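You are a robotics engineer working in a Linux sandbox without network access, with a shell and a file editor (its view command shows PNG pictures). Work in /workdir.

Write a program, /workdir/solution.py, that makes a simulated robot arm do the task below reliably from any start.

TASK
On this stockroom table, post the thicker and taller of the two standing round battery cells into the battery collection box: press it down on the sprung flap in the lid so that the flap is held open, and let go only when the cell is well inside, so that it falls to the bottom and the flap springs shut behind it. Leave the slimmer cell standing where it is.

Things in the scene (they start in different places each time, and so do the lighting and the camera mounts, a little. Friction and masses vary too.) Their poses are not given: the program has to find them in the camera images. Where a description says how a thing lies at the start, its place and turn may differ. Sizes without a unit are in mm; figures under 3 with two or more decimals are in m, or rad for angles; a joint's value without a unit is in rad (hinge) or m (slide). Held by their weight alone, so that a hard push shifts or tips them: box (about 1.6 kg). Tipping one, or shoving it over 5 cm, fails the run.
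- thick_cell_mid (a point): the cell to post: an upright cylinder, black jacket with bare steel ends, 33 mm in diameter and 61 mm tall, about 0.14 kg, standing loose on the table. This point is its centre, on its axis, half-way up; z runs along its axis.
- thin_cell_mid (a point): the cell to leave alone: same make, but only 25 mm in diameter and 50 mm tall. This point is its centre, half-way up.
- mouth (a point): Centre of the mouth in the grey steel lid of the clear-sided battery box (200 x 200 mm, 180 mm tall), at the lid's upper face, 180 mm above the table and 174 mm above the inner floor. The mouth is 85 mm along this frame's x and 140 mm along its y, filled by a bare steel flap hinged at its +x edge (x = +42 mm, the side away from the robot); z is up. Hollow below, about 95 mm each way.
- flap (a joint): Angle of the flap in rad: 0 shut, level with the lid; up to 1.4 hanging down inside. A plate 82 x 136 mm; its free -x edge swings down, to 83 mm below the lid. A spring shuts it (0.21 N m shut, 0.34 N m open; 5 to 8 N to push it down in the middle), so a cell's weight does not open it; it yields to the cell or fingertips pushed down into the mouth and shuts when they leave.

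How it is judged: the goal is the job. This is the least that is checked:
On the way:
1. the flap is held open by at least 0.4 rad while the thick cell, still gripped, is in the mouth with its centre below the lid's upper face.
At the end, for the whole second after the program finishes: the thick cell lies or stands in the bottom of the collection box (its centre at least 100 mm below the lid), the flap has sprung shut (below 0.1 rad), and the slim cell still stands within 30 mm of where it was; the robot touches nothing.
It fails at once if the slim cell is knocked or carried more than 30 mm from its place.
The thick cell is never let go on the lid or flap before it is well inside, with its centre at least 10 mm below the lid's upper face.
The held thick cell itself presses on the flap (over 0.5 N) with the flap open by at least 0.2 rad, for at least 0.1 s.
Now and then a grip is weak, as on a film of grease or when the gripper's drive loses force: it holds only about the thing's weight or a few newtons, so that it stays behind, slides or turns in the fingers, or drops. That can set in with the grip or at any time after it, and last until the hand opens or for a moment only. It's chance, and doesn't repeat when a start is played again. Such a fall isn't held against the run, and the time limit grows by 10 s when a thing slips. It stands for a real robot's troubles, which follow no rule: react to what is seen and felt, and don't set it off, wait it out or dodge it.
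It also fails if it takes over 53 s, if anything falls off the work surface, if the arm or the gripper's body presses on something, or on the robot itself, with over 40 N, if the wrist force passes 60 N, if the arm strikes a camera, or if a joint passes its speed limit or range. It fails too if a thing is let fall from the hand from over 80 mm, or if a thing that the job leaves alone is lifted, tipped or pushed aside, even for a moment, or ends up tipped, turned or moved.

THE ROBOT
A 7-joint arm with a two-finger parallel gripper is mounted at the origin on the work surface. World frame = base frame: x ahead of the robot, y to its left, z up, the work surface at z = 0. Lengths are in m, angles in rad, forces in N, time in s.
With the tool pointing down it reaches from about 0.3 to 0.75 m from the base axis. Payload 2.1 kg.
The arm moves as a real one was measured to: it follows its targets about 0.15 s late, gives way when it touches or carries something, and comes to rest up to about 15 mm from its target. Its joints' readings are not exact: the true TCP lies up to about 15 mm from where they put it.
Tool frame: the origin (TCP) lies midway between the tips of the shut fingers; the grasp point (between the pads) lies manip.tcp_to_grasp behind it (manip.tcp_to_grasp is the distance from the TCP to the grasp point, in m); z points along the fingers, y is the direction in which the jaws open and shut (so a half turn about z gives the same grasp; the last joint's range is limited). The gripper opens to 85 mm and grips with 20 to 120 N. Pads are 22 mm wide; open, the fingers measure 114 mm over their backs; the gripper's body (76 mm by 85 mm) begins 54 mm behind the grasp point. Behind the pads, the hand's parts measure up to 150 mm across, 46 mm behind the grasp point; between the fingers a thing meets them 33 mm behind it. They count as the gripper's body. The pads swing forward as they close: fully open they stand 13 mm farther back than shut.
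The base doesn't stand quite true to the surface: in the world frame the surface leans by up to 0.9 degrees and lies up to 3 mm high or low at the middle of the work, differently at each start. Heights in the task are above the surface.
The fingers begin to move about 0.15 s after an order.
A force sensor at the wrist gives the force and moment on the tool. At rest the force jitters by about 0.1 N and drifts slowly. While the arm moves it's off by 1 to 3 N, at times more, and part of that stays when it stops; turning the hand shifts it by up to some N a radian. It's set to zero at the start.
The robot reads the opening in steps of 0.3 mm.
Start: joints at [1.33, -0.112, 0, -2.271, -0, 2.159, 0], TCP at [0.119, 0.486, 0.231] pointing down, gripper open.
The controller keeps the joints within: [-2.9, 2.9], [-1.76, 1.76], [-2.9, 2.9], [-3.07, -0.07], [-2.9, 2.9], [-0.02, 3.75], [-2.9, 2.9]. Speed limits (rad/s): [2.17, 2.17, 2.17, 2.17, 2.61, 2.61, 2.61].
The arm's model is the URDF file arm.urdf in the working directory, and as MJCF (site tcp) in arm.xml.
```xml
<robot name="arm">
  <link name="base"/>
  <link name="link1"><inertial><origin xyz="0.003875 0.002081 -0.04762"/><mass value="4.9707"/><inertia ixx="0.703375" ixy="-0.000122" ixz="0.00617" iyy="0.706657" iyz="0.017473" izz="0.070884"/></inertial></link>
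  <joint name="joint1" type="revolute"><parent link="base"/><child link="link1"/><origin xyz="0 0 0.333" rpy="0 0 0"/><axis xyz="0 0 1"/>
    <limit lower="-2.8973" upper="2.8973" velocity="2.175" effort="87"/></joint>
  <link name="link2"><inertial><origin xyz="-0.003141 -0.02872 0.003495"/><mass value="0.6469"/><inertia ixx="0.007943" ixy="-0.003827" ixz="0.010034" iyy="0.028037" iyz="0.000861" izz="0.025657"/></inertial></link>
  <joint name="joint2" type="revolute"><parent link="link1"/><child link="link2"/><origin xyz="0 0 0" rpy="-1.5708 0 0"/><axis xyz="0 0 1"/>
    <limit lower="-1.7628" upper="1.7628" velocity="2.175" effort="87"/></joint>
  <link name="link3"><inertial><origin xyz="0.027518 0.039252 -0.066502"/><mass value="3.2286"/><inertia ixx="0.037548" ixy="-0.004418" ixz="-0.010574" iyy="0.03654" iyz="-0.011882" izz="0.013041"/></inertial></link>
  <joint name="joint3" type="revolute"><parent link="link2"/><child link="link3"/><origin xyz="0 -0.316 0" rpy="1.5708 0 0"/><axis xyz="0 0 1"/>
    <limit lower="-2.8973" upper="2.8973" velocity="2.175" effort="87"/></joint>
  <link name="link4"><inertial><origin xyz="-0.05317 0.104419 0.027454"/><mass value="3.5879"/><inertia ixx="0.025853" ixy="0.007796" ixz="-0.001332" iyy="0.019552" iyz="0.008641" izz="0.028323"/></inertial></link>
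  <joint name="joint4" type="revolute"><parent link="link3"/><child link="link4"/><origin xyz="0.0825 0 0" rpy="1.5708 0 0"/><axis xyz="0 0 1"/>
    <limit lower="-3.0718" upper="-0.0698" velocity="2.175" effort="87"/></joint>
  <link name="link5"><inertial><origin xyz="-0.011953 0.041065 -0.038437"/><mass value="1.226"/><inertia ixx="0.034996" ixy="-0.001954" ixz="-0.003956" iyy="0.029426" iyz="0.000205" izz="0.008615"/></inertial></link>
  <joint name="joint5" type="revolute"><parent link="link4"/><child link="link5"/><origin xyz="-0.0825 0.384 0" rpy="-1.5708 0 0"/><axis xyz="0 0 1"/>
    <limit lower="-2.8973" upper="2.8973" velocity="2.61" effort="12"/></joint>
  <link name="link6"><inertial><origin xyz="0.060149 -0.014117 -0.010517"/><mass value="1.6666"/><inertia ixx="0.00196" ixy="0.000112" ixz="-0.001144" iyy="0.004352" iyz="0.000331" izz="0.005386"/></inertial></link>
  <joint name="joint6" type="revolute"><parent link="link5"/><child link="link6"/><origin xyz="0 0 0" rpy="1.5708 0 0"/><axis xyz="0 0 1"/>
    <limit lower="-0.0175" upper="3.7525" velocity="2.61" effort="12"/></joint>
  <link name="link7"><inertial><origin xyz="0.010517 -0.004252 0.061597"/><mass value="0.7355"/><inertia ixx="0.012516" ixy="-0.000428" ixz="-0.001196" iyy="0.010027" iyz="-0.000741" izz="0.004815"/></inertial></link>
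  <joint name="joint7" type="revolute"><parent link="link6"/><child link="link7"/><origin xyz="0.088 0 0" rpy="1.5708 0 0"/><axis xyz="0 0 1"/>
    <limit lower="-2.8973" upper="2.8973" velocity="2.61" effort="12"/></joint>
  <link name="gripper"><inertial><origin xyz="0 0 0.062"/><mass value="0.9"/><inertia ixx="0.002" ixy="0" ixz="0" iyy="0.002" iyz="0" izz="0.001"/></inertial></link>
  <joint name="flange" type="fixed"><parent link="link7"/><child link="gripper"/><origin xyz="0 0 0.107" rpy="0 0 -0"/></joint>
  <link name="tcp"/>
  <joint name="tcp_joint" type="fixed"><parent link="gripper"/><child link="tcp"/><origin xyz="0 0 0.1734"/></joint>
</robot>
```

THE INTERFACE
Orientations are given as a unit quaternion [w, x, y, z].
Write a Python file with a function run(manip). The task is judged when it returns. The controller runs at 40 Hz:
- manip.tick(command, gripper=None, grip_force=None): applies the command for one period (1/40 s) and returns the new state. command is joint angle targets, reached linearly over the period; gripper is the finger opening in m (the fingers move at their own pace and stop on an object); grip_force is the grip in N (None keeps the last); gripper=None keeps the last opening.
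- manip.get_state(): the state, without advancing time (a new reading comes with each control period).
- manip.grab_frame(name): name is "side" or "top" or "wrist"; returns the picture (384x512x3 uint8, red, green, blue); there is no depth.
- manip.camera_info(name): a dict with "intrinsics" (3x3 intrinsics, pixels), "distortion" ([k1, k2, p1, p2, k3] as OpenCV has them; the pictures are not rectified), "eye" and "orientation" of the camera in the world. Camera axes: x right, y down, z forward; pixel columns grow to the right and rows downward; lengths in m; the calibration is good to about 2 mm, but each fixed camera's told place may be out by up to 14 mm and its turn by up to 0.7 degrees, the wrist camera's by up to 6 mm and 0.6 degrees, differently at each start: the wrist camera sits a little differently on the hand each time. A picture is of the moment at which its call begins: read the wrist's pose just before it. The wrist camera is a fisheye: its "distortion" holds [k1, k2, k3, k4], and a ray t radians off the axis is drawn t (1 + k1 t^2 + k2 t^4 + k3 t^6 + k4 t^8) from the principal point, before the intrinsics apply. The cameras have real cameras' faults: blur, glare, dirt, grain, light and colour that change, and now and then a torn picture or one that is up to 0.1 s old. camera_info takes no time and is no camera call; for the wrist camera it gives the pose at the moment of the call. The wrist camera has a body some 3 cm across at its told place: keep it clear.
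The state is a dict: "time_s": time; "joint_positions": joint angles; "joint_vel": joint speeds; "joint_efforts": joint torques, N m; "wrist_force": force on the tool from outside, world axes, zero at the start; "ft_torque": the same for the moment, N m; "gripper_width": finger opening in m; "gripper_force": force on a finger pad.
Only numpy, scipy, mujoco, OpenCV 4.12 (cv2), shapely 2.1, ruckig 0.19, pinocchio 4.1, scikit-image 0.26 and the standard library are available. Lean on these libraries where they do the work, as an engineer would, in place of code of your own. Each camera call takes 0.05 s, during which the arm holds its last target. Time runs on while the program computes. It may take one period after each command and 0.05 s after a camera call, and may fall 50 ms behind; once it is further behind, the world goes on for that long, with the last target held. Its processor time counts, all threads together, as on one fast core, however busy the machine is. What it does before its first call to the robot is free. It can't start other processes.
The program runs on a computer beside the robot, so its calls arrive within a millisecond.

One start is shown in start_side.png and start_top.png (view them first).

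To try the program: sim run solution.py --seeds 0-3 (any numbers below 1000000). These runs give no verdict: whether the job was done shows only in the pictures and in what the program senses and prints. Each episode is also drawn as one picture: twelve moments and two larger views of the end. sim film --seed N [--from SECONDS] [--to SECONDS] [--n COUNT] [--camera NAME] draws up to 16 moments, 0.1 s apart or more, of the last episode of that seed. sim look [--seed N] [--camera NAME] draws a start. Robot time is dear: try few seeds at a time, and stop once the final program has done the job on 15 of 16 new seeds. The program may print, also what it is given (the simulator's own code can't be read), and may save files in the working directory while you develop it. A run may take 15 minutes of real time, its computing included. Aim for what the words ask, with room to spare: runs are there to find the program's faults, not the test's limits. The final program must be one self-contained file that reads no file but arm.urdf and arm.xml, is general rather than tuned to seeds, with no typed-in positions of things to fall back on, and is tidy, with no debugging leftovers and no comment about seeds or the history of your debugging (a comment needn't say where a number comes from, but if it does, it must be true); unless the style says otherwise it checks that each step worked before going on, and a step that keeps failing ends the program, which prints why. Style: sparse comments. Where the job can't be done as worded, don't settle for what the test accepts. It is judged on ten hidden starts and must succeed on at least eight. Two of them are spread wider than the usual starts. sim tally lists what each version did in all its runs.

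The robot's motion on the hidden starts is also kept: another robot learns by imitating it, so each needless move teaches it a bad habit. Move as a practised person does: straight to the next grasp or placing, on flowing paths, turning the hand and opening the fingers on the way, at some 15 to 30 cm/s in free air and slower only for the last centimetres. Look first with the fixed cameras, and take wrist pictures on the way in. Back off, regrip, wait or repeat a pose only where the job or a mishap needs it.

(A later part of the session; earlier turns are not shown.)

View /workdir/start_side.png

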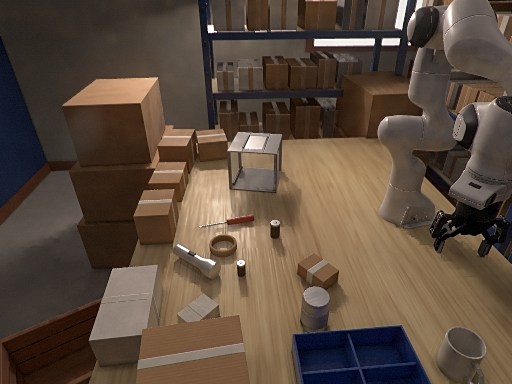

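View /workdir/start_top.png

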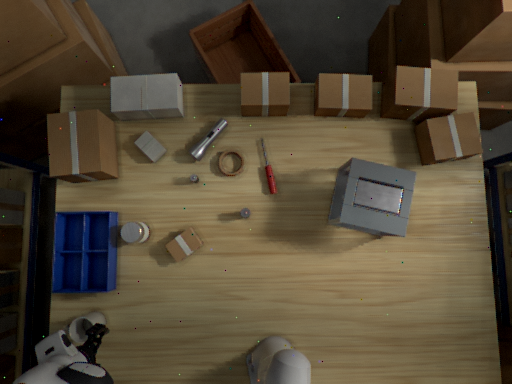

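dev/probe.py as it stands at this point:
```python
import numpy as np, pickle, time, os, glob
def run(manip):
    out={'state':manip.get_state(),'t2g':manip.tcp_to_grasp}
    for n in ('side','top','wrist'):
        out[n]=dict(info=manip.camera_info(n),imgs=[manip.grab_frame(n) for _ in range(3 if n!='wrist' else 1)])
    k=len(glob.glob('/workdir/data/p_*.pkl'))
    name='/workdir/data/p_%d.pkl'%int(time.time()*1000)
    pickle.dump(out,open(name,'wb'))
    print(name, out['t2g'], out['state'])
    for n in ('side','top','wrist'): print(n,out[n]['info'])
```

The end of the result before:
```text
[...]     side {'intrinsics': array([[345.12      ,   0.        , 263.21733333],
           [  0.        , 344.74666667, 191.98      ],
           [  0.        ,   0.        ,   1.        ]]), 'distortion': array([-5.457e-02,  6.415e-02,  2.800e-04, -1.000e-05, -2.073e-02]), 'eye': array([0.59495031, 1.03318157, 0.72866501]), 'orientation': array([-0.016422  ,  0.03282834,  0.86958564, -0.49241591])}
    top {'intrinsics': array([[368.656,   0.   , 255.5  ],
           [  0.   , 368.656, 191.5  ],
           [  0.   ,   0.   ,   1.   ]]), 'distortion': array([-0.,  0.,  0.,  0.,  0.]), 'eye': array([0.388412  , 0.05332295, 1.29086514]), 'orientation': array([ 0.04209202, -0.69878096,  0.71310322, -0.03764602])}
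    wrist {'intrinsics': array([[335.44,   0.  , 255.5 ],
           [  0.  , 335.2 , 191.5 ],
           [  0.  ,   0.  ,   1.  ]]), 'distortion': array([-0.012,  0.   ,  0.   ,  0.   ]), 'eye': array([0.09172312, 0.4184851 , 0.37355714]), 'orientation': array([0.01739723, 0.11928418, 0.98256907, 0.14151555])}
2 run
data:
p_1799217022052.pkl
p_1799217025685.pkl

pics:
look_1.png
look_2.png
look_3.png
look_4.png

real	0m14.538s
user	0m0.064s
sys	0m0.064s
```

```bash
cd /workdir; sed -i "s/^    print(name.*/    print(name)/; /for n in ('side','top','wrist'): print/d" dev/probe.py
mv data/p_1799217025685.pkl data/s0.pkl; mv data/p_1799217022052.pkl data/s1.pkl
sed -i "s/int(time.time()\*1000)/int(out['side']['info']['eye'][0]*1e9)/" dev/probe.py
sim run dev/probe.py --seeds 2-19 > dev/log.txt; awk '/^seed/{s=$2; sub(":","",s)} /pkl/{print "mv " $1 " data/s" s ".pkl"}' dev/log.txt | sh; ls data
cat > dev/mont.py <<'E'
import pickle,cv2,numpy as np
for cam,(x0,y0,x1,y1) in (('top',(120,80,460,290)),('side',(120,110,400,340))):
    t=[]
    for s in range(20):
        d=pickle.load(open(f'data/s{s}.pkl','rb'))
        im=d[cam]['imgs'][0][y0:y1,x0:x1,::-1].copy()
        im=cv2.resize(im,None,fx=1.4,fy=1.4,interpolation=cv2.INTER_CUBIC)
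        cv2.putText(im,str(s),(3,15),0,.6,(0,255,0),2); t.append(im)
    cv2.imwrite(f'pics/m_{cam}.png',np.vstack([np.hstack(t[i:i+4]) for i in range(0,20,4)]))
E
python3 dev/mont.py
```

View /workdir/pics/m_top.png

View /workdir/pics/m_side.png

```text
s0.pkl
s1.pkl
s10.pkl
s11.pkl
s12.pkl
s13.pkl
s14.pkl
s15.pkl
s16.pkl
s17.pkl
s18.pkl
s19.pkl
s2.pkl
s3.pkl
s4.pkl
s5.pkl
s6.pkl
s7.pkl
s8.pkl
s9.pkl
```

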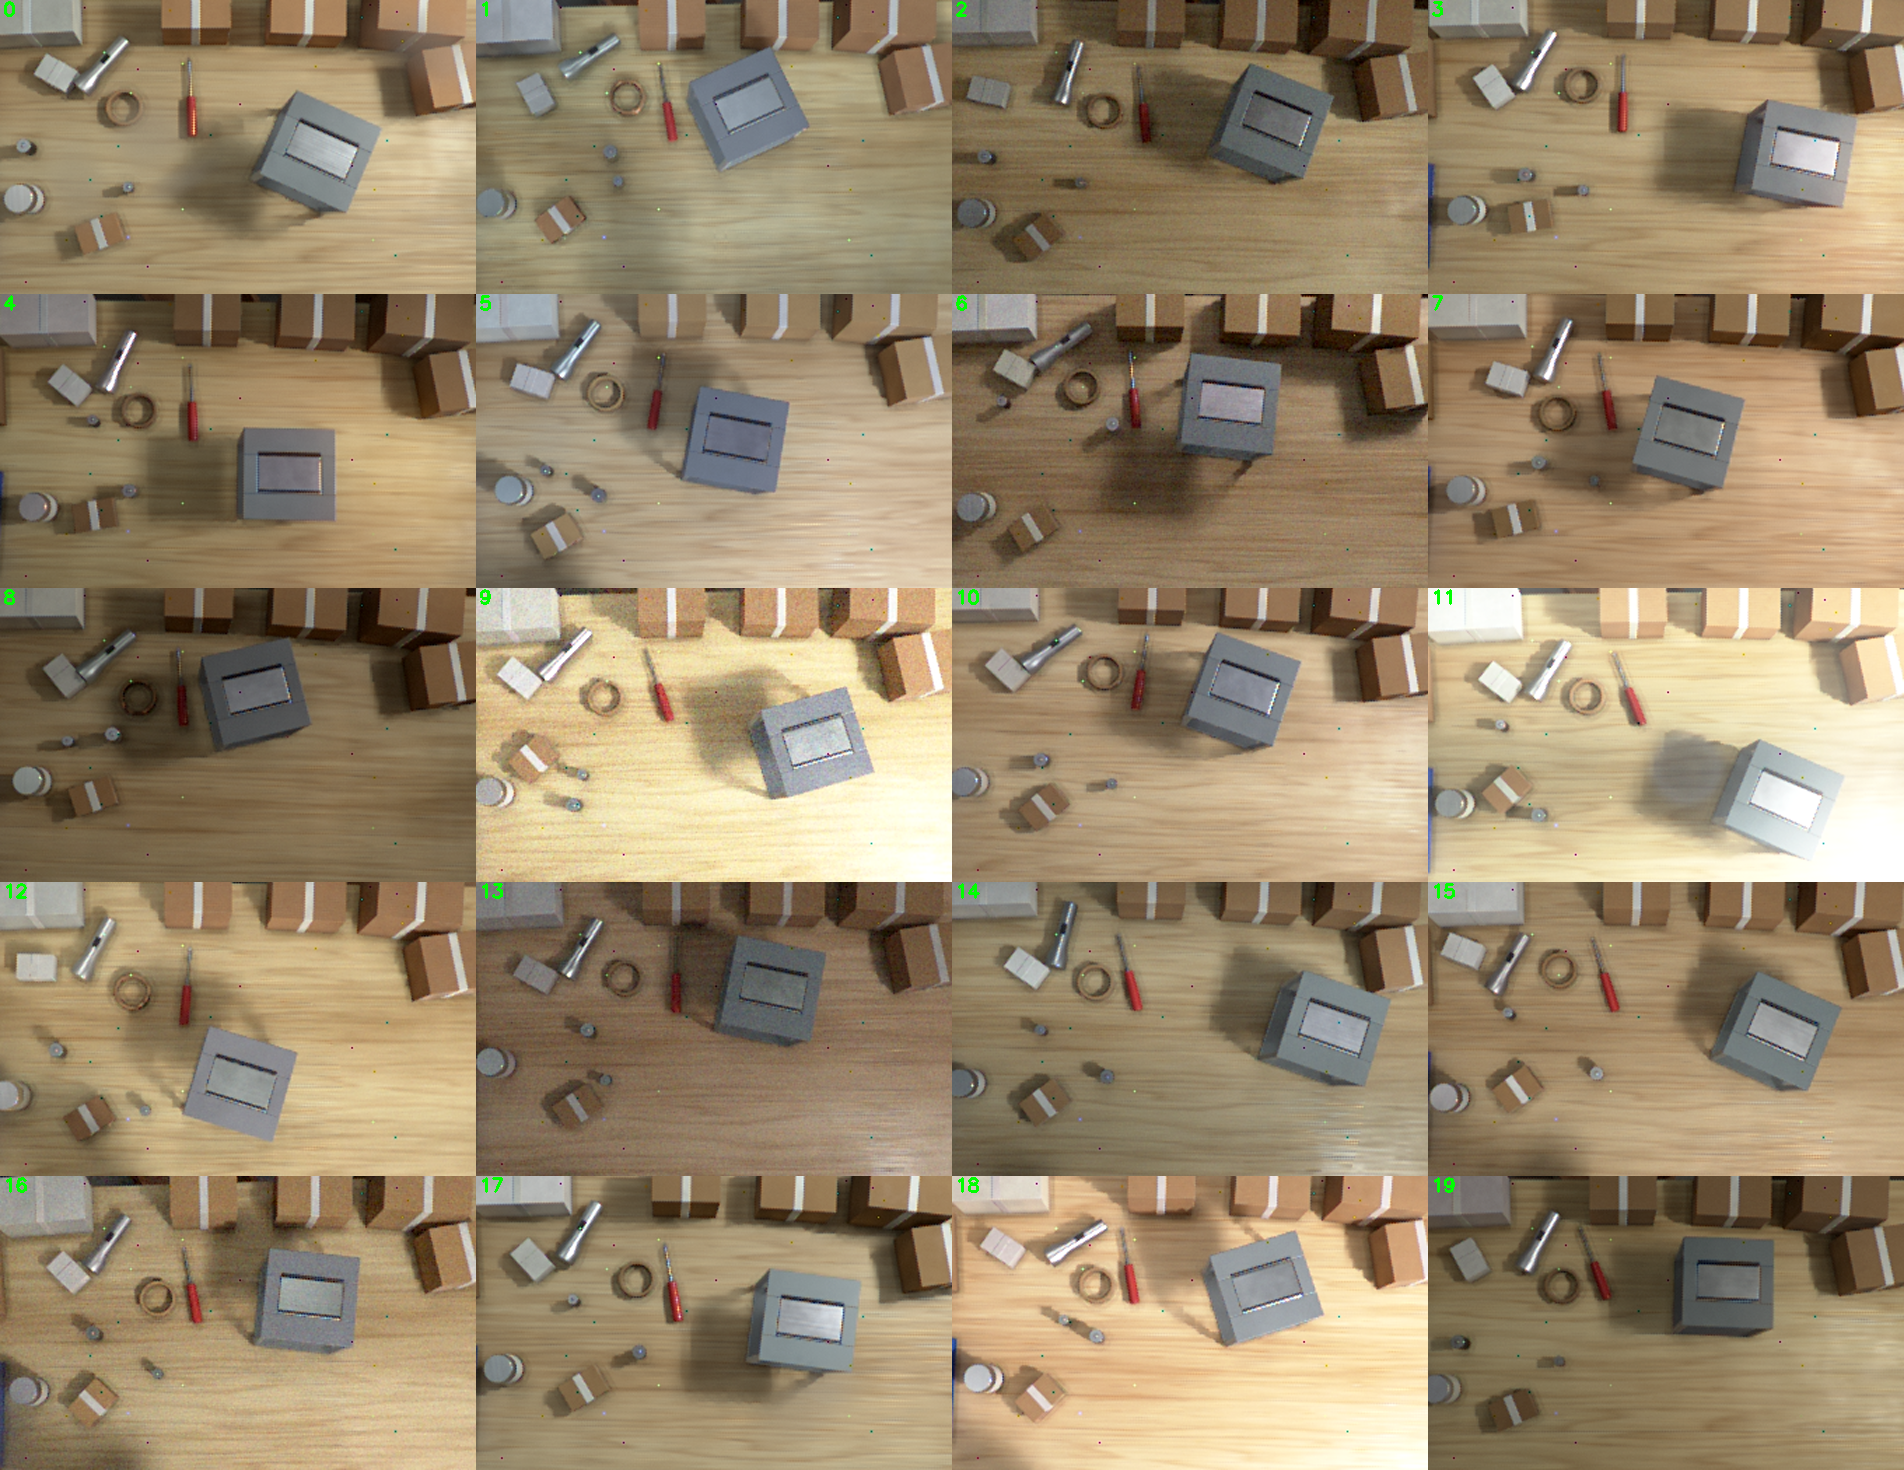

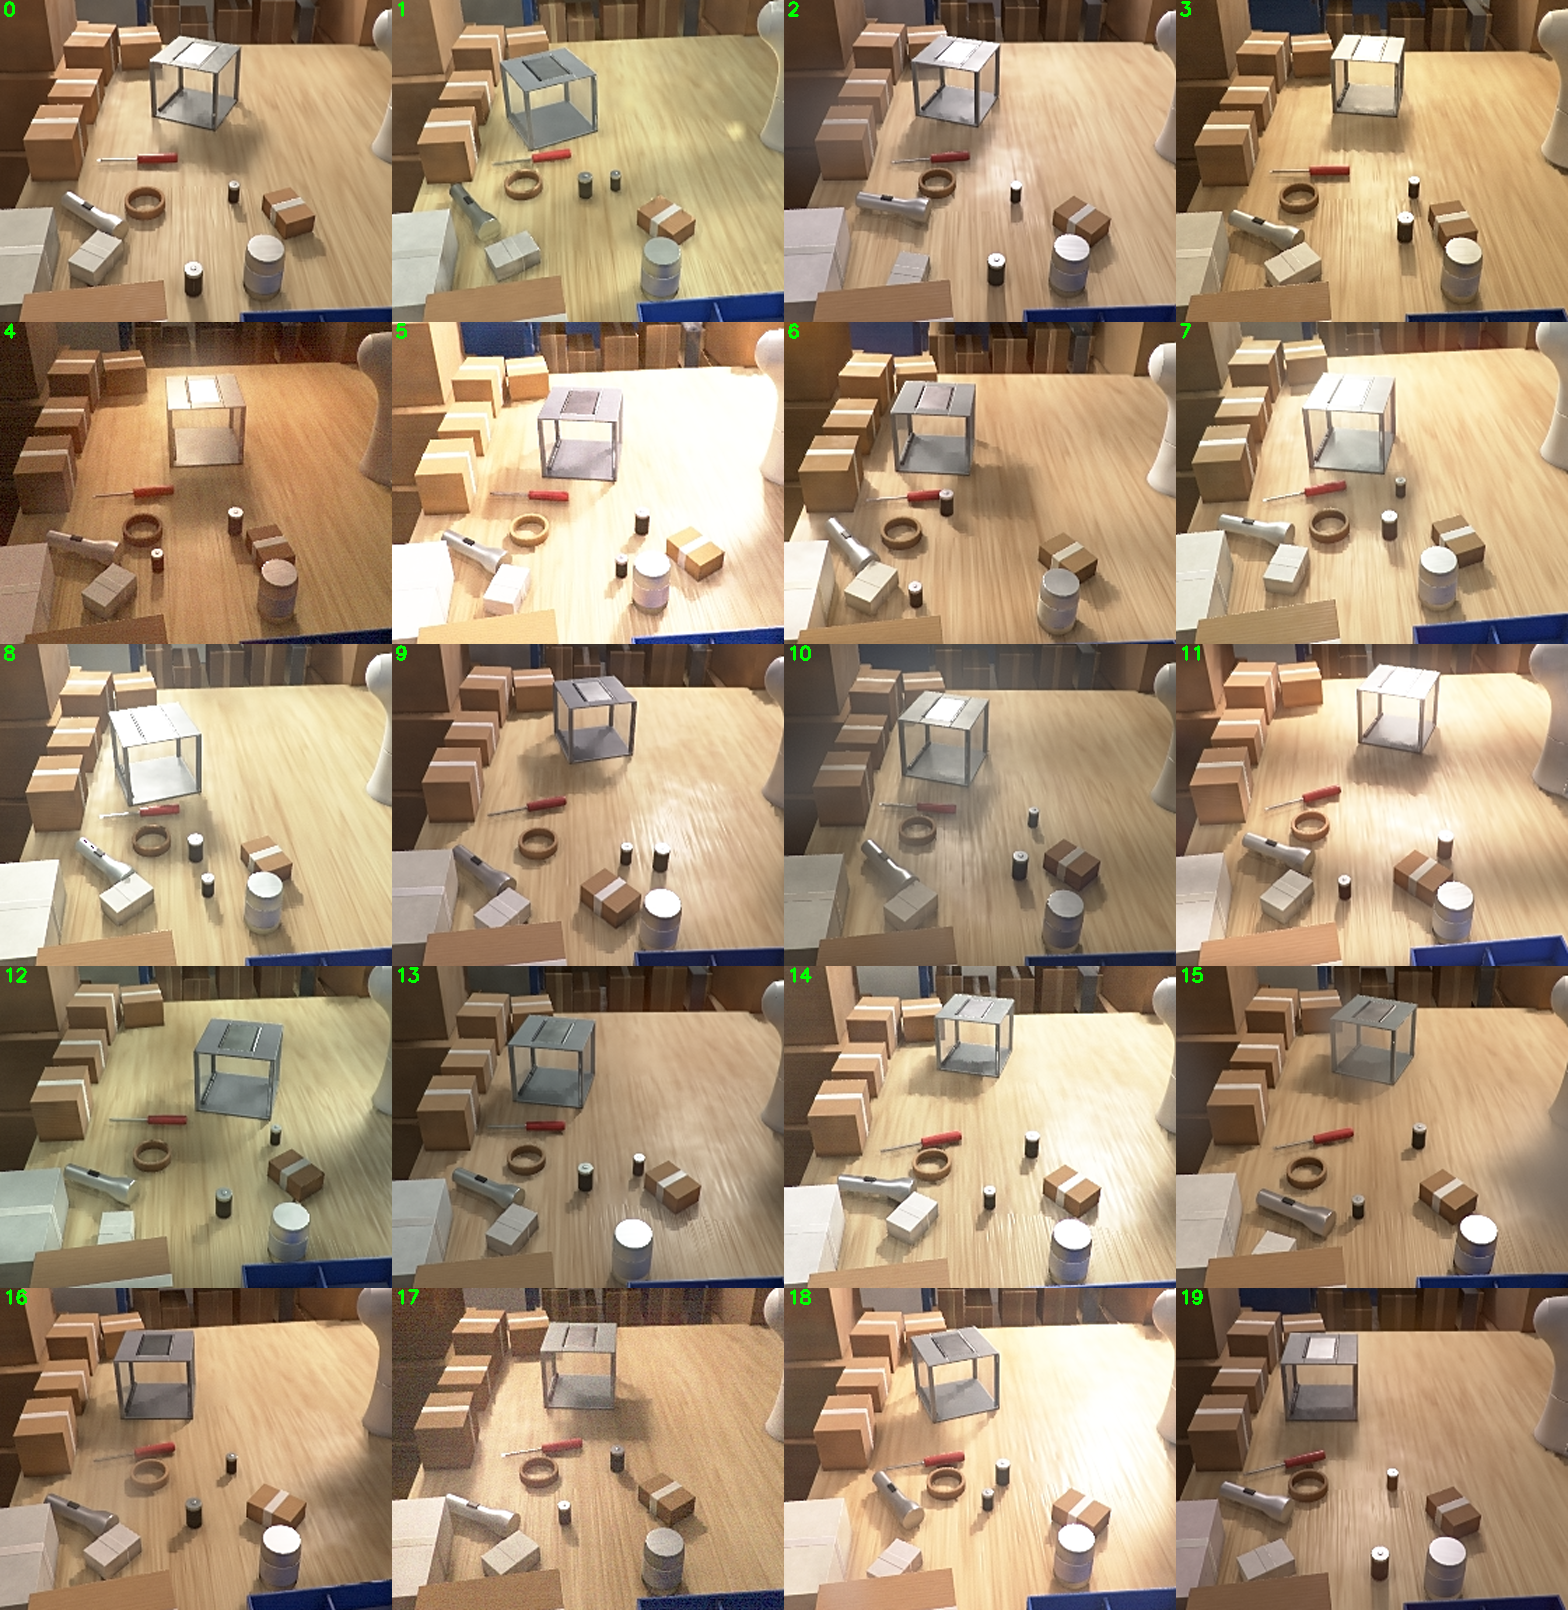

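```bash
cd /workdir; cat > dev/mont2.py <<'E'
import pickle,cv2,numpy as np
t=[]
for s in range(20):
    d=pickle.load(open(f'data/s{s}.pkl','rb'))
    im=d['wrist']['imgs'][0][200:,:,::-1].copy()
    im=(255*(im/255.)**.6).astype(np.uint8)
    cv2.putText(im,str(s),(3,15),0,.6,(0,255,0),2); t.append(im)
cv2.imwrite(f'pics/m_w.png',np.vstack([np.hstack(t[i:i+3]) for i in range(0,18,3)]))
t=[]
for s in (0,5,11,13):
    d=pickle.load(open(f'data/s{s}.pkl','rb'))
    a=cv2.resize(d['top']['imgs'][0][140:260,120:400,::-1],None,fx=4,fy=4,interpolation=cv2.INTER_CUBIC)
    b=cv2.resize(d['side']['imgs'][0][215:335,200:350,::-1],None,fx=4,fy=4,interpolation=cv2.INTER_CUBIC)
    t.append(np.hstack([a,b]))
cv2.imwrite('pics/m_z.png',np.vstack(t))
E
python3 dev/mont2.py
```

View /workdir/pics/m_w.png

View /workdir/pics/m_z.png

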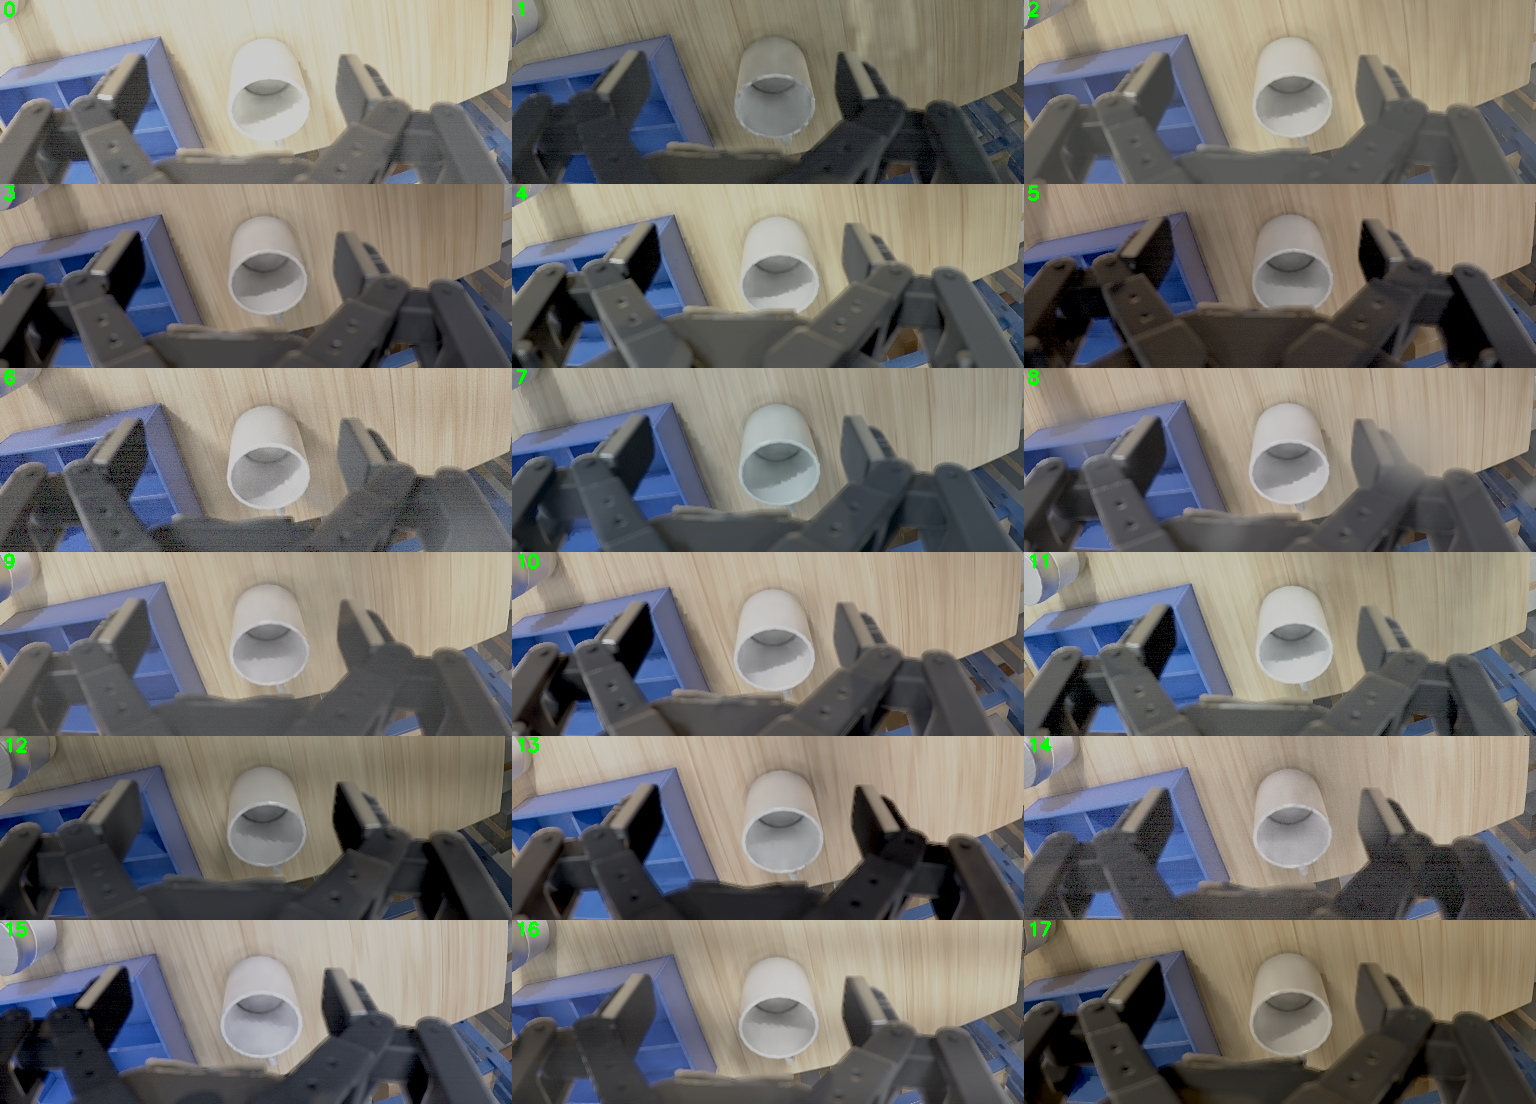

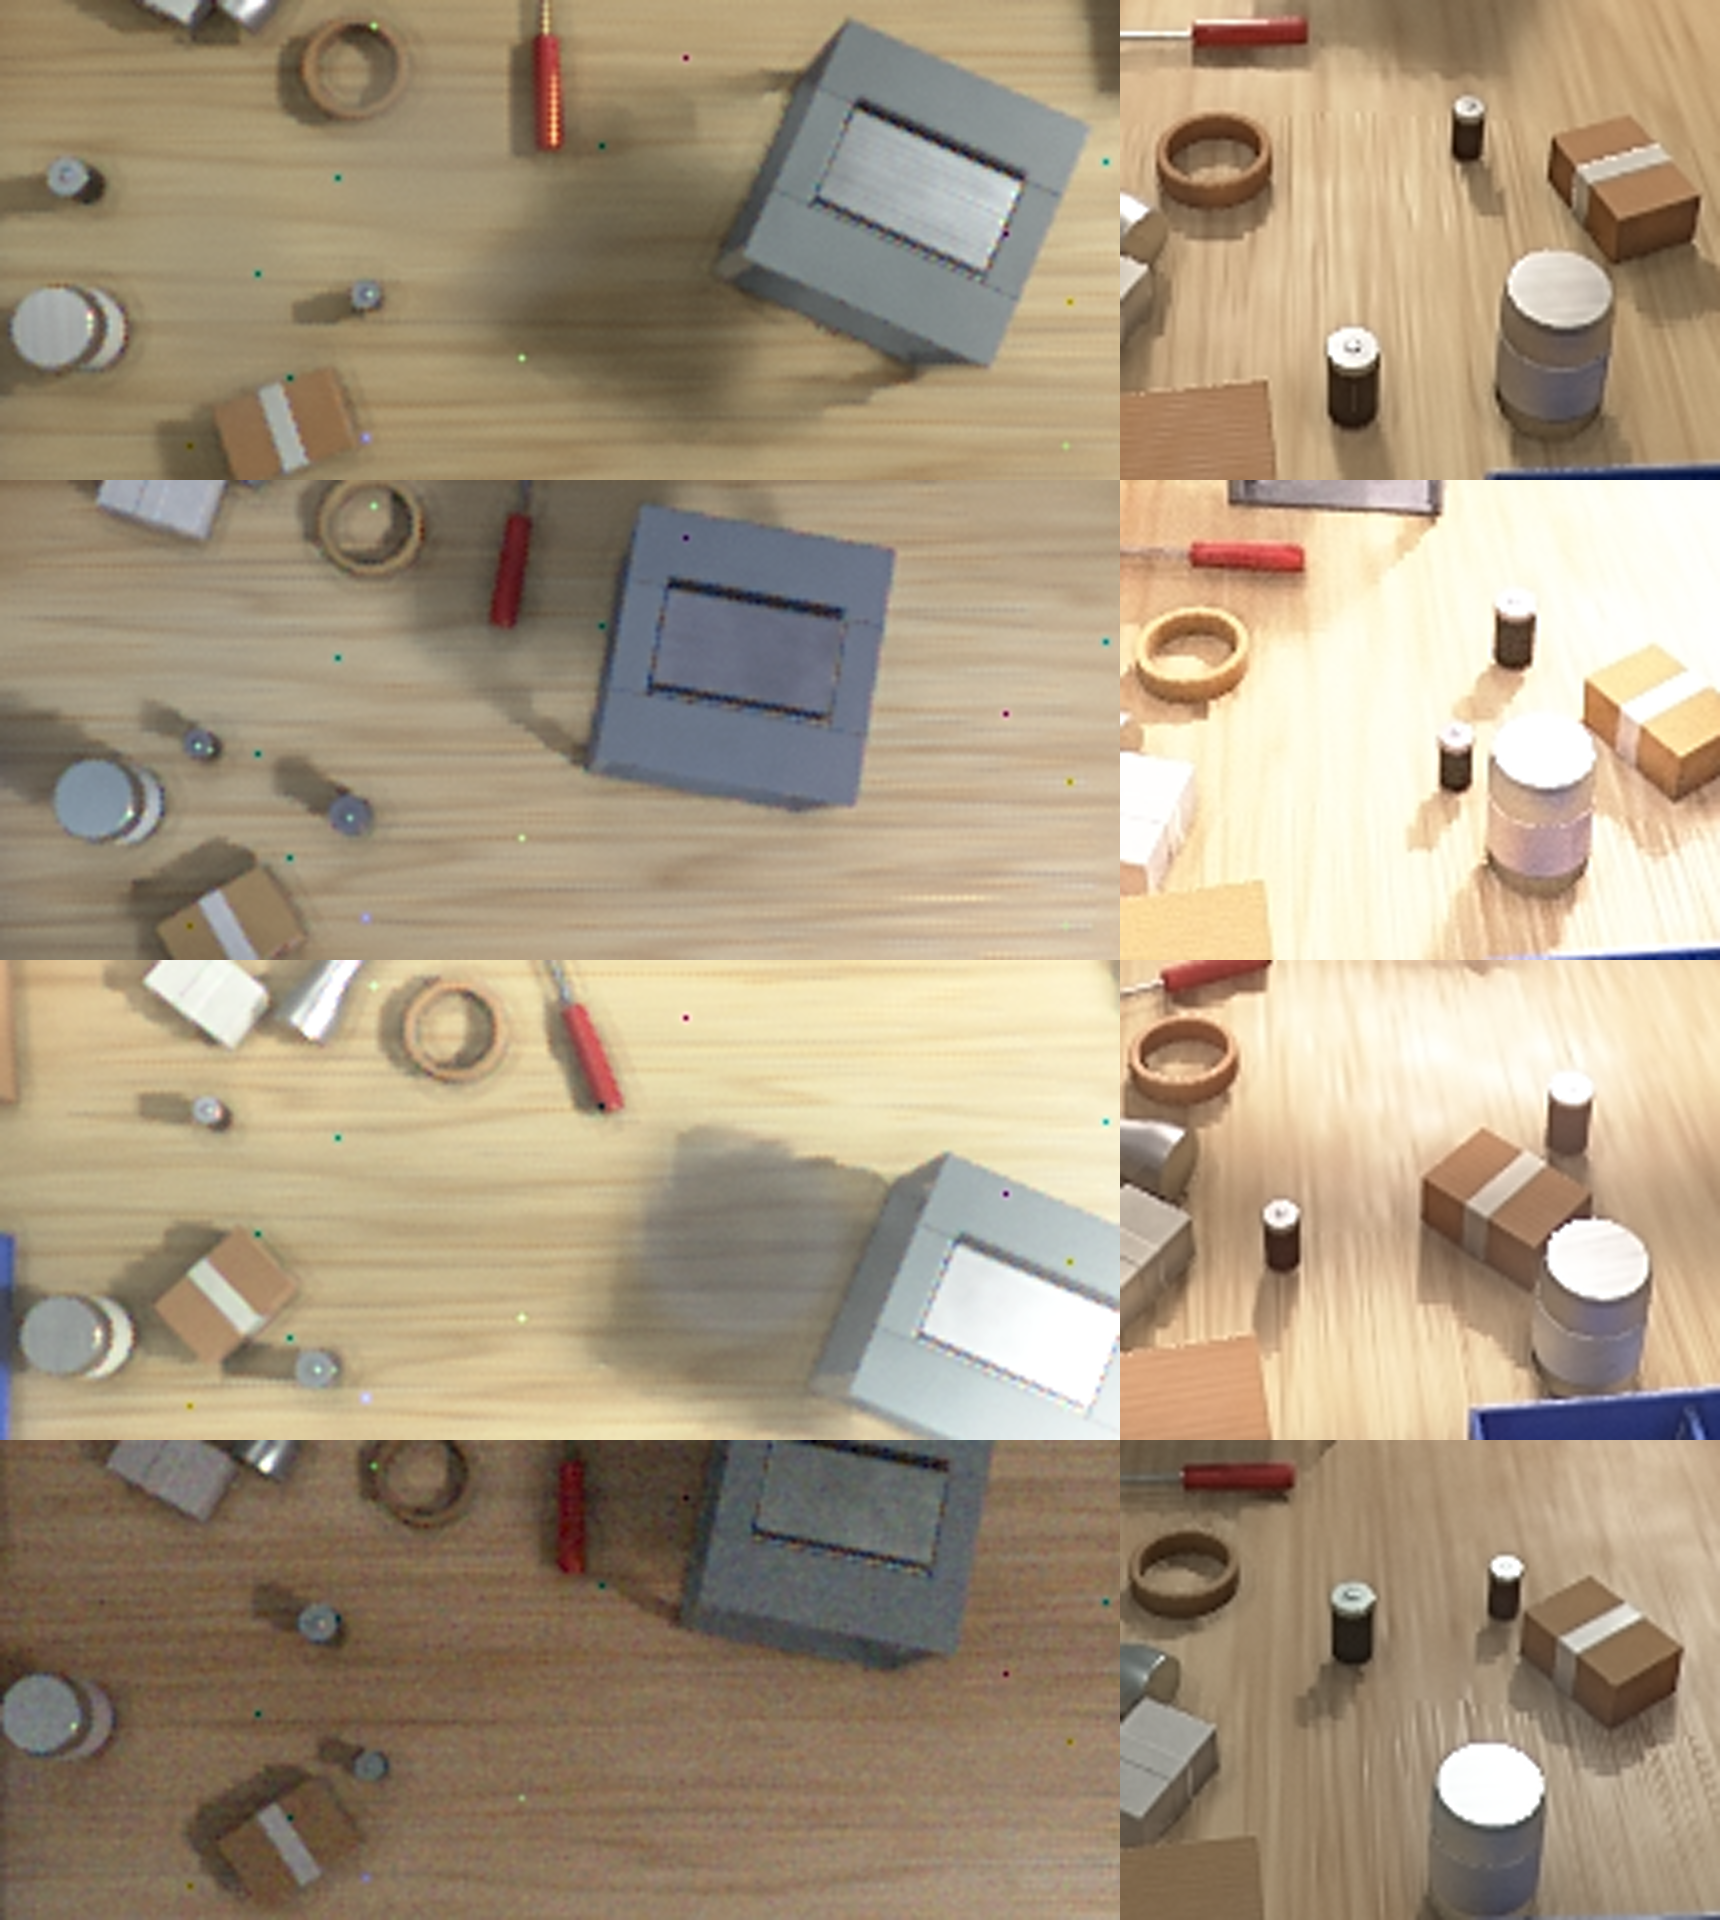

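```bash
cd /workdir; cat > dev/vis.py <<'E'
import cv2
import numpy as np
from scipy.spatial.transform import Rotation
cv2.setNumThreads(1)
UP = np.array([0., 0., 1.])
THICK = (0.0165, 0.061)
SLIM = (0.0125, 0.050)
LID_Z = 0.180
LID_HALF = 0.100
MOUTH_HALF = (0.0425, 0.070)

def unit(v):
    return v / np.linalg.norm(v, axis=-1, keepdims=True)

def rot_z(a):
    c, s = np.cos(a), np.sin(a)
    return np.array([[c, -s, 0], [s, c, 0], [0, 0, 1.]])

class View:
    def __init__(self, image, info, fisheye=False):
        self.K = np.asarray(info["intrinsics"], float)
        self.dist = np.asarray(info["distortion"], float)
        self.eye = np.asarray(info["eye"], float)
        self.R = Rotation.from_quat(np.roll(info["orientation"], -1)).as_matrix()
        self.fisheye = fisheye
        self.image = image
        log = np.log(cv2.GaussianBlur(image.astype(np.float32), (0, 0), 0.7) + 12)
        mix = np.float32([[1/3, 1/3, 1/3], [-1.5, 0, 1.5]])
        self.features = cv2.transform(log, mix)

    def project(self, points):
        p = (points - self.eye) @ self.R
        x, y, z = p[..., 0], p[..., 1], p[..., 2]
        k = self.dist
        if self.fisheye:
            r = np.hypot(x, y) + 1e-12
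            t = np.arctan2(r, z)
            s = t * np.polyval([k[3], k[2], k[1], k[0], 1], t * t) / r
            x, y = x * s, y * s
        else:
            x, y = x / z, y / z
            r2 = x * x + y * y
            s = np.polyval([k[4], k[1], k[0], 1], np.minimum(r2, 1.5))
            x, y = (x * s + 2 * k[2] * x * y + k[3] * (r2 + 2 * x * x),
                    y * s + 2 * k[3] * x * y + k[2] * (r2 + 2 * y * y))
        return np.stack([self.K[0, 0] * x + self.K[0, 2], self.K[1, 1] * y + self.K[1, 2]], -1)

    def sample(self, px):
        grid = px.reshape(-1, px.shape[-2], 2).astype(np.float32)
        out = cv2.remap(self.features, grid, None, cv2.INTER_LINEAR, borderMode=cv2.BORDER_REPLICATE)
        return out.reshape(px.shape)

    def plan(self, xs, ys, z):
        X, Y = np.meshgrid(xs, ys, indexing="ij")
        return self.sample(self.project(np.stack([X, Y, np.full_like(X, z)], -1)))

def rectangle(hx, hy, step):
    pts, tang = [], []
    for s in (-1, 1):
        for y in np.arange(-hy + step / 2, hy, step):
            pts.append([s * hx, y, 0]); tang.append([0, s, 0])
        for x in np.arange(-hx + step / 2, hx, step):
            pts.append([x, s * hy, 0]); tang.append([-s, 0, 0])
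    return np.array(pts), np.array(tang, float)

def find_box(top):
    step = 0.004
    xs, ys = np.arange(0.15, 0.92, step), np.arange(-0.68, 0.68, step)
    plan = top.plan(xs, ys, LID_Z)
    gx, gy = (cv2.Sobel(plan, -1, *d) / 8 for d in ((0, 1), (1, 0)))
    energy = (gx * gx + gy * gy).sum(-1) + 0.03 ** 2
    field = np.dstack([(gx * gx - gy * gy).sum(-1) / energy, 2 * (gx * gy).sum(-1) / energy])
    field = cv2.GaussianBlur(field, (0, 0), 0.8)
    pts, tang = (np.vstack(a) for a in zip(rectangle(LID_HALF, LID_HALF, step), rectangle(*MOUTH_HALF, step)))
    half = 37
    best = []
    for yaw in np.radians(np.arange(-90, 90, 5)):
        ij = np.rint((pts @ rot_z(yaw).T)[:, :2] / step).astype(int) + half
        sign = np.abs(tang[:, 1]) - np.abs(tang[:, 0])
        template = np.zeros((2 * half + 1, 2 * half + 1), np.float32)
        template[ij[:, 0], ij[:, 1]] = sign
        along = field @ np.float32([np.cos(2 * yaw), np.sin(2 * yaw)])
        score = cv2.filter2D(along, -1, template, borderType=cv2.BORDER_CONSTANT) / len(pts)
        i, j = np.unravel_index(score.argmax(), score.shape)
        best.append((score[i, j], xs[i], ys[j], yaw))
    best.sort(reverse=True)
    far=[b for b in best if np.hypot(b[1]-best[0][1],b[2]-best[0][2])>.03 or abs(b[3]-best[0][3])>.3]
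    return best[0],far[0]

def cell_outline(eye, centre, axis, size, n=8):
    """Outline points, outward directions, and kinds (0 jacket|ground, 1 jacket|end, 2 end|ground)."""
    r, h = size
    to_eye = eye - centre
    axis = axis if to_eye @ axis > 0 else -axis
    u = to_eye - axis * (to_eye @ axis)
    away = np.linalg.norm(u)
    u = u / away
    v = np.cross(axis, u)
    graze = np.arccos(min(r / away, 0.95))
    ring = lambda a: np.outer(np.cos(a), u) + np.outer(np.sin(a), v)
    frac = (np.arange(n) + 0.5) / n
    near = ring(graze * (2 * frac - 1) * 0.9)
    far = ring(np.pi + (np.pi - graze) * (2 * frac - 1))
    flank = ring(np.repeat([graze, -graze], n))
    along = np.outer(np.tile(frac, 2) * 0.85 - 0.45, axis * h)
    end = axis * h / 2
    pts = np.vstack([r * flank + along, r * near - end, r * near + end, r * far + end]) + centre
    tang = np.vstack([np.outer(np.repeat([1, -1], n), axis), np.cross(axis, near), -np.cross(axis, near), np.cross(axis, far)])
    return pts, tang, np.repeat([0, 0, 0, 1, 2], n)

def normals(view, pts, tang):
    px = view.project(pts)
    d = unit(view.project(pts + 1e-4 * tang) - px)
    return px, np.stack([-d[..., 1], d[..., 0]], -1)

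def cell_score(view, centres, axis, size, gap):
    mid = centres.mean(0)
    pts, tang, kind = cell_outline(view.eye, mid, axis, size)
    px, nrm = normals(view, pts, tang)
    px = px + (view.project(centres) - view.project(mid))[:, None]
    step = view.sample(px + gap * nrm) - view.sample(px - gap * nrm)
    return np.tanh(step[:, kind < 2, 0] / 0.5).mean(1)

def grid(centre, reach, step):
    d = np.arange(-reach, reach + 1e-9, step)
    X, Y = np.meshgrid(d, d)
    return centre + np.stack([X.ravel(), Y.ravel(), 0 * X.ravel()], -1)

def find_cells(top, side):
    step = 0.003
    xs, ys = np.arange(0.15, 0.82, step), np.arange(-0.6, 0.6, step)
    plan = top.plan(xs, ys, 0.055)
    inner = cv2.GaussianBlur(plan, (0, 0), 1.5)
    contrast = []
    for a in np.arange(8) * np.pi / 4:
        d = inner - np.roll(inner, (round(8 * np.cos(a)), round(8 * np.sin(a))), (0, 1))
        contrast.append(d[..., 1] + 0.2*np.abs(d[..., 0]))
    spot = np.sort(np.dstack(contrast), -1)[..., :4].mean(-1)
    i, j = np.nonzero(spot == cv2.dilate(spot, np.ones((11, 11))))
    out = []
    for k in np.argsort(-spot[i, j])[:14]:
        row = [spot[i[k], j[k]], xs[i[k]], ys[j[k]]]
        for size in (THICK, SLIM):
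            c = grid(np.array([row[1], row[2], size[1] / 2]), 0.044, 0.002)
            s = cell_score(side, c, UP, size, 1.2)
            row += [s.max(), *(c[s.argmax()][:2] - row[1:3])]
        out.append(row)
    return np.array(out)
E
cat > dev/t1.py <<'E'
import sys,pickle,time; sys.path.insert(0,'dev')
from vis import *
np.set_printoptions(precision=3,suppress=True,linewidth=150)
for s in range(20):
    d=pickle.load(open(f'data/s{s}.pkl','rb'))
    t=time.time()
    top,side=[View(np.median(d[n]['imgs'],0),d[n]['info']) for n in('top','side')]
    t1=time.time();b=find_box(top);t2=time.time()
    c=find_cells(top,side);t3=time.time()
    print(s,np.array(b[0]),np.array(b[1]),np.array([t1-t,t2-t1,t3-t2]))
    c=c[np.argsort(-np.maximum(c[:,3],c[:,6])-np.minimum(c[:,0],.5))]
    print(c[:4])
E
python3 dev/t1.py
```

```text
0 [ 0.613  0.534 -0.244 -0.436] [ 0.446  0.538 -0.244  1.134] [0.105 0.918 0.322]
[[ 0.567  0.471  0.183  0.48  -0.008  0.02   0.84  -0.01   0.01 ]
 [ 0.636  0.573  0.432  0.826 -0.016  0.002  0.835 -0.016  0.004]
 [ 0.411  0.339  0.243  0.321 -0.02   0.044  0.458 -0.022  0.044]
 [ 0.682  0.492  0.585  0.317 -0.032  0.026  0.362 -0.028  0.024]]
1 [ 0.554  0.622 -0.128  0.436] [ 0.404  0.686 -0.5   -1.396] [0.121 0.887 0.295]
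[[ 0.587  0.546  0.195  0.598  0.008 -0.006  0.785  0.006 -0.014]
 [ 0.671  0.471  0.177  0.37   0.008 -0.022  0.585  0.012 -0.006]
 [ 0.619  0.78  -0.585  0.398  0.012 -0.024  0.492  0.018 -0.032]
 [ 0.432  0.399  0.33   0.372  0.038 -0.032  0.474  0.038 -0.036]]
2 [ 0.605  0.618 -0.26  -0.349] [ 0.443  0.618 -0.26   1.222] [0.102 0.843 0.314]
[[ 0.545  0.48   0.189  0.487  0.008  0.028  0.834  0.008  0.018]
 [ 0.713  0.543  0.417  0.805  0.     0.012  0.826  0.     0.014]
 [ 0.56   0.366  0.3    0.574  0.034  0.002  0.53   0.034  0.   ]
 [ 0.516  0.81  -0.486  0.447 -0.006  0.006  0.503 -0.004 -0.006]]
3 [ 0.606  0.514 -0.352 -0.175] [ 0.476  0.518 -0.352  1.396] [0.12  0.863 0.326]
[[ 0.629  0.432  0.138  0.58   0.002  0.026  0.86   0.     0.014]
 [ 0.38   0.465  0.279  0.86   0.     0.012  0.89   0.002  0.014]
 [ 0.478  0.348  0.261  0.386  0.036  0.038  0.427  0.04   0.044]
 [ 0.423  0.687  0.048  0.282 -0.022  0.022  0.476 -0.02   0.028]]
4 [ 0.828  0.47  -0.156  0.   ] [ 0.486  0.47  -0.156 -1.571] [0.099 0.879 0.309]
[[ 0.537  0.609  0.297  0.438  0.012  0.02   0.77   0.01   0.012]
 [ 0.602  0.438  0.204  0.744  0.01   0.008  0.768  0.01   0.004]
 [ 0.399  0.819 -0.252  0.313  0.01  -0.028  0.486  0.032  0.04 ]
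 [ 0.542  0.474  0.597  0.311 -0.01   0.012  0.335 -0.008  0.018]]
5 [ 0.652  0.53  -0.112 -0.175] [ 0.463  0.53  -0.112  1.396] [0.089 0.886 0.281]
[[ 0.603  0.423  0.201  0.796  0.002  0.004  0.9    0.     0.002]
 [ 0.509  0.483  0.324  0.364  0.008  0.018  0.785  0.     0.004]
 [ 0.426  0.348  0.312  0.354  0.022 -0.02   0.538  0.022 -0.028]
 [ 0.364  0.78  -0.471  0.467  0.012 -0.028  0.55   0.014 -0.04 ]]
6 [ 0.689  0.634 -0.16  -0.087] [ 0.472  0.634 -0.16   1.484] [0.077 0.618 0.174]
[[ 0.553  0.603  0.102  0.707  0.     0.014  0.863  0.     0.014]
 [ 0.585  0.654  0.375  0.392  0.002  0.02   0.789  0.006  0.012]
 [ 0.441  0.369  0.303  0.441 -0.044  0.038  0.515  0.028 -0.014]
 [ 0.463  0.333  0.276  0.319 -0.02   0.044  0.44  -0.024  0.044]]
7 [ 0.59   0.562 -0.096 -0.262] [ 0.468  0.686 -0.528 -1.396] [0.051 0.637 0.184]
[[ 0.543  0.501  0.249  0.756  0.004  0.008  0.75   0.004  0.008]
 [ 0.67   0.459  0.114  0.353  0.012  0.022  0.655  0.008  0.01 ]
 [ 0.463  0.384  0.303  0.364 -0.044  0.044  0.441  0.022 -0.024]
 [ 0.477  0.342  0.291  0.326 -0.006  0.044  0.416 -0.01   0.044]]
8 [ 0.611  0.642 -0.12   0.262] [ 0.453  0.642 -0.12  -1.309] [0.049 0.607 0.195]
[[ 0.706  0.537  0.315  0.363 -0.014  0.008  0.741 -0.008 -0.004]
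 [ 0.76   0.558  0.21   0.649 -0.012 -0.008  0.738 -0.012 -0.008]
 [ 0.528  0.384  0.243  0.383 -0.026  0.022  0.511 -0.026  0.028]
 [ 0.536  0.429  0.261  0.253  0.002 -0.024  0.386  0.004 -0.044]]
9 [ 0.524  0.534 -0.284  0.262] [ 0.436  0.534 -0.284 -1.309] [0.064 0.812 0.301]
[[ 0.579  0.414  0.264  0.805 -0.006  0.034  0.886 -0.006  0.032]
 [ 0.561  0.486  0.252  0.455 -0.006  0.038  0.794 -0.006  0.028]
 [ 0.501  0.546  0.387  0.393  0.018  0.008  0.485  0.018  0.004]
 [ 0.692  0.489  0.582  0.35  -0.024 -0.044  0.321 -0.02   0.044]]
10 [ 0.554  0.63  -0.184 -0.349] [ 0.445  0.63  -0.188  1.222] [0.085 0.806 0.268]
[[ 0.543  0.414  0.105  0.408  0.004  0.03   0.726  0.002  0.018]
 [ 0.477  0.465  0.276  0.747  0.002  0.018  0.681  0.002  0.018]
 [ 0.491  0.786 -0.6    0.365 -0.014  0.04   0.317 -0.01   0.026]
 [ 0.405  0.369  0.282  0.438  0.028  0.     0.423  0.028 -0.006]]
11 [ 0.46   0.386 -0.3   -0.436] [ 0.35   0.386 -0.3    1.134] [0.082 0.797 0.278]
[[ 0.392  0.576  0.348  0.44   0.032  0.006  0.79   0.032  0.   ]
 [ 0.451  0.354  0.249  0.694  0.034  0.008  0.692  0.032  0.002]
 [ 0.326  0.399  0.312  0.379 -0.01  -0.044  0.428 -0.01  -0.044]
 [ 0.339  0.432  0.345  0.296  0.012  0.036  0.359  0.008  0.032]]
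12 [ 0.592  0.422 -0.06  -0.262] [ 0.473  0.422 -0.06   1.309] [0.085 0.812 0.28 ]
[[ 0.536  0.504  0.366  0.717  0.004 -0.006  0.835  0.004 -0.006]
 [ 0.54   0.363  0.15   0.41   0.002 -0.016  0.742  0.004 -0.008]
 [ 0.425  0.363  0.297  0.392  0.026 -0.032  0.52   0.026 -0.034]
 [ 0.474  0.783 -0.6    0.341  0.032 -0.006  0.375  0.042 -0.01 ]]
13 [ 0.555  0.638 -0.184 -0.175] [ 0.423  0.638 -0.184  1.396] [0.091 0.805 0.247]
[[ 0.642  0.564  0.246  0.798 -0.02  -0.014  0.865 -0.02  -0.014]
 [ 0.584  0.441  0.201  0.406 -0.016 -0.004  0.799 -0.018 -0.014]
 [ 0.44   0.396  0.282  0.349  0.004 -0.032  0.444  0.006 -0.038]
 [ 0.735  0.489  0.591  0.301 -0.032  0.014  0.353 -0.028  0.012]]
14 [ 0.501  0.53  -0.368 -0.262] [ 0.433  0.534 -0.368  1.309] [0.051 0.647 0.187]
[[ 0.673  0.417  0.126  0.789  0.016 -0.004  0.914  0.016 -0.006]
 [ 0.744  0.525  0.291  0.397  0.018  0.004  0.758  0.014 -0.006]
 [ 0.472  0.369  0.291  0.44   0.042 -0.026  0.533  0.042 -0.028]
 [ 0.695  0.471  0.582  0.299 -0.002 -0.016  0.361  0.004  0.028]]
15 [ 0.54   0.534 -0.296 -0.436] [ 0.486  0.682 -0.52  -1.396] [0.058 0.629 0.2  ]
[[ 0.621  0.435  0.114  0.844 -0.002  0.012  0.925 -0.002  0.01 ]
 [ 0.717  0.582  0.333  0.401  0.     0.018  0.776 -0.002  0.01 ]
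 [ 0.528  0.414  0.321  0.465  0.024 -0.012  0.557  0.022 -0.016]
 [ 0.359  0.819 -0.237  0.484  0.022  0.044  0.59   0.024  0.028]]
16 [ 0.605  0.594 -0.22  -0.175] [ 0.414  0.682 -0.544 -1.396] [0.051 0.65  0.172]
[[ 0.486  0.543  0.288  0.75   0.02  -0.004  0.871  0.02  -0.002]
 [ 0.523  0.441  0.129  0.444  0.024  0.01   0.775  0.02  -0.002]
 [ 0.478  0.393  0.306  0.461  0.044 -0.014  0.426 -0.038  0.004]
 [ 0.734  0.471  0.594  0.295 -0.002  0.006  0.389  0.004  0.036]]
17 [ 0.675  0.53  -0.236 -0.087] [ 0.464  0.674 -0.512 -1.484] [0.043 0.601 0.191]
[[ 0.817  0.465  0.135  0.721  0.01  -0.024  0.755  0.01  -0.026]
 [ 0.562  0.588  0.297  0.404  0.014 -0.014  0.733  0.012 -0.02 ]
 [ 0.639  0.774 -0.594  0.399  0.    -0.038  0.317  0.006 -0.044]
 [ 0.426  0.396  0.279  0.345 -0.044  0.     0.449  0.032 -0.044]]
18 [ 0.491  0.606 -0.208  0.349] [ 0.44   0.67  -0.52  -1.484] [0.05  0.617 0.188]
[[ 0.605  0.504  0.174  0.737 -0.002  0.018  0.782 -0.002  0.016]
 [ 0.507  0.54   0.258  0.426  0.     0.022  0.722  0.     0.014]
 [ 0.471  0.369  0.324  0.489  0.026  0.002  0.403  0.026 -0.002]
 [ 0.538  0.789 -0.6    0.3    0.004  0.034  0.351 -0.01   0.008]]
19 [ 0.774  0.65  -0.196  0.   ] [ 0.475  0.698 -0.508 -1.396] [0.055 0.694 0.282]
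[[ 0.487  0.48   0.186  0.468  0.008  0.004  0.793  0.008 -0.004]
 [ 0.472  0.525  0.432  0.771  0.008 -0.014  0.761  0.008 -0.012]
 [ 0.526  0.801 -0.591  0.459  0.014  0.006  0.559  0.014  0.044]
 [ 0.47   0.384  0.303  0.349  0.024 -0.038  0.503  0.026 -0.038]]
```

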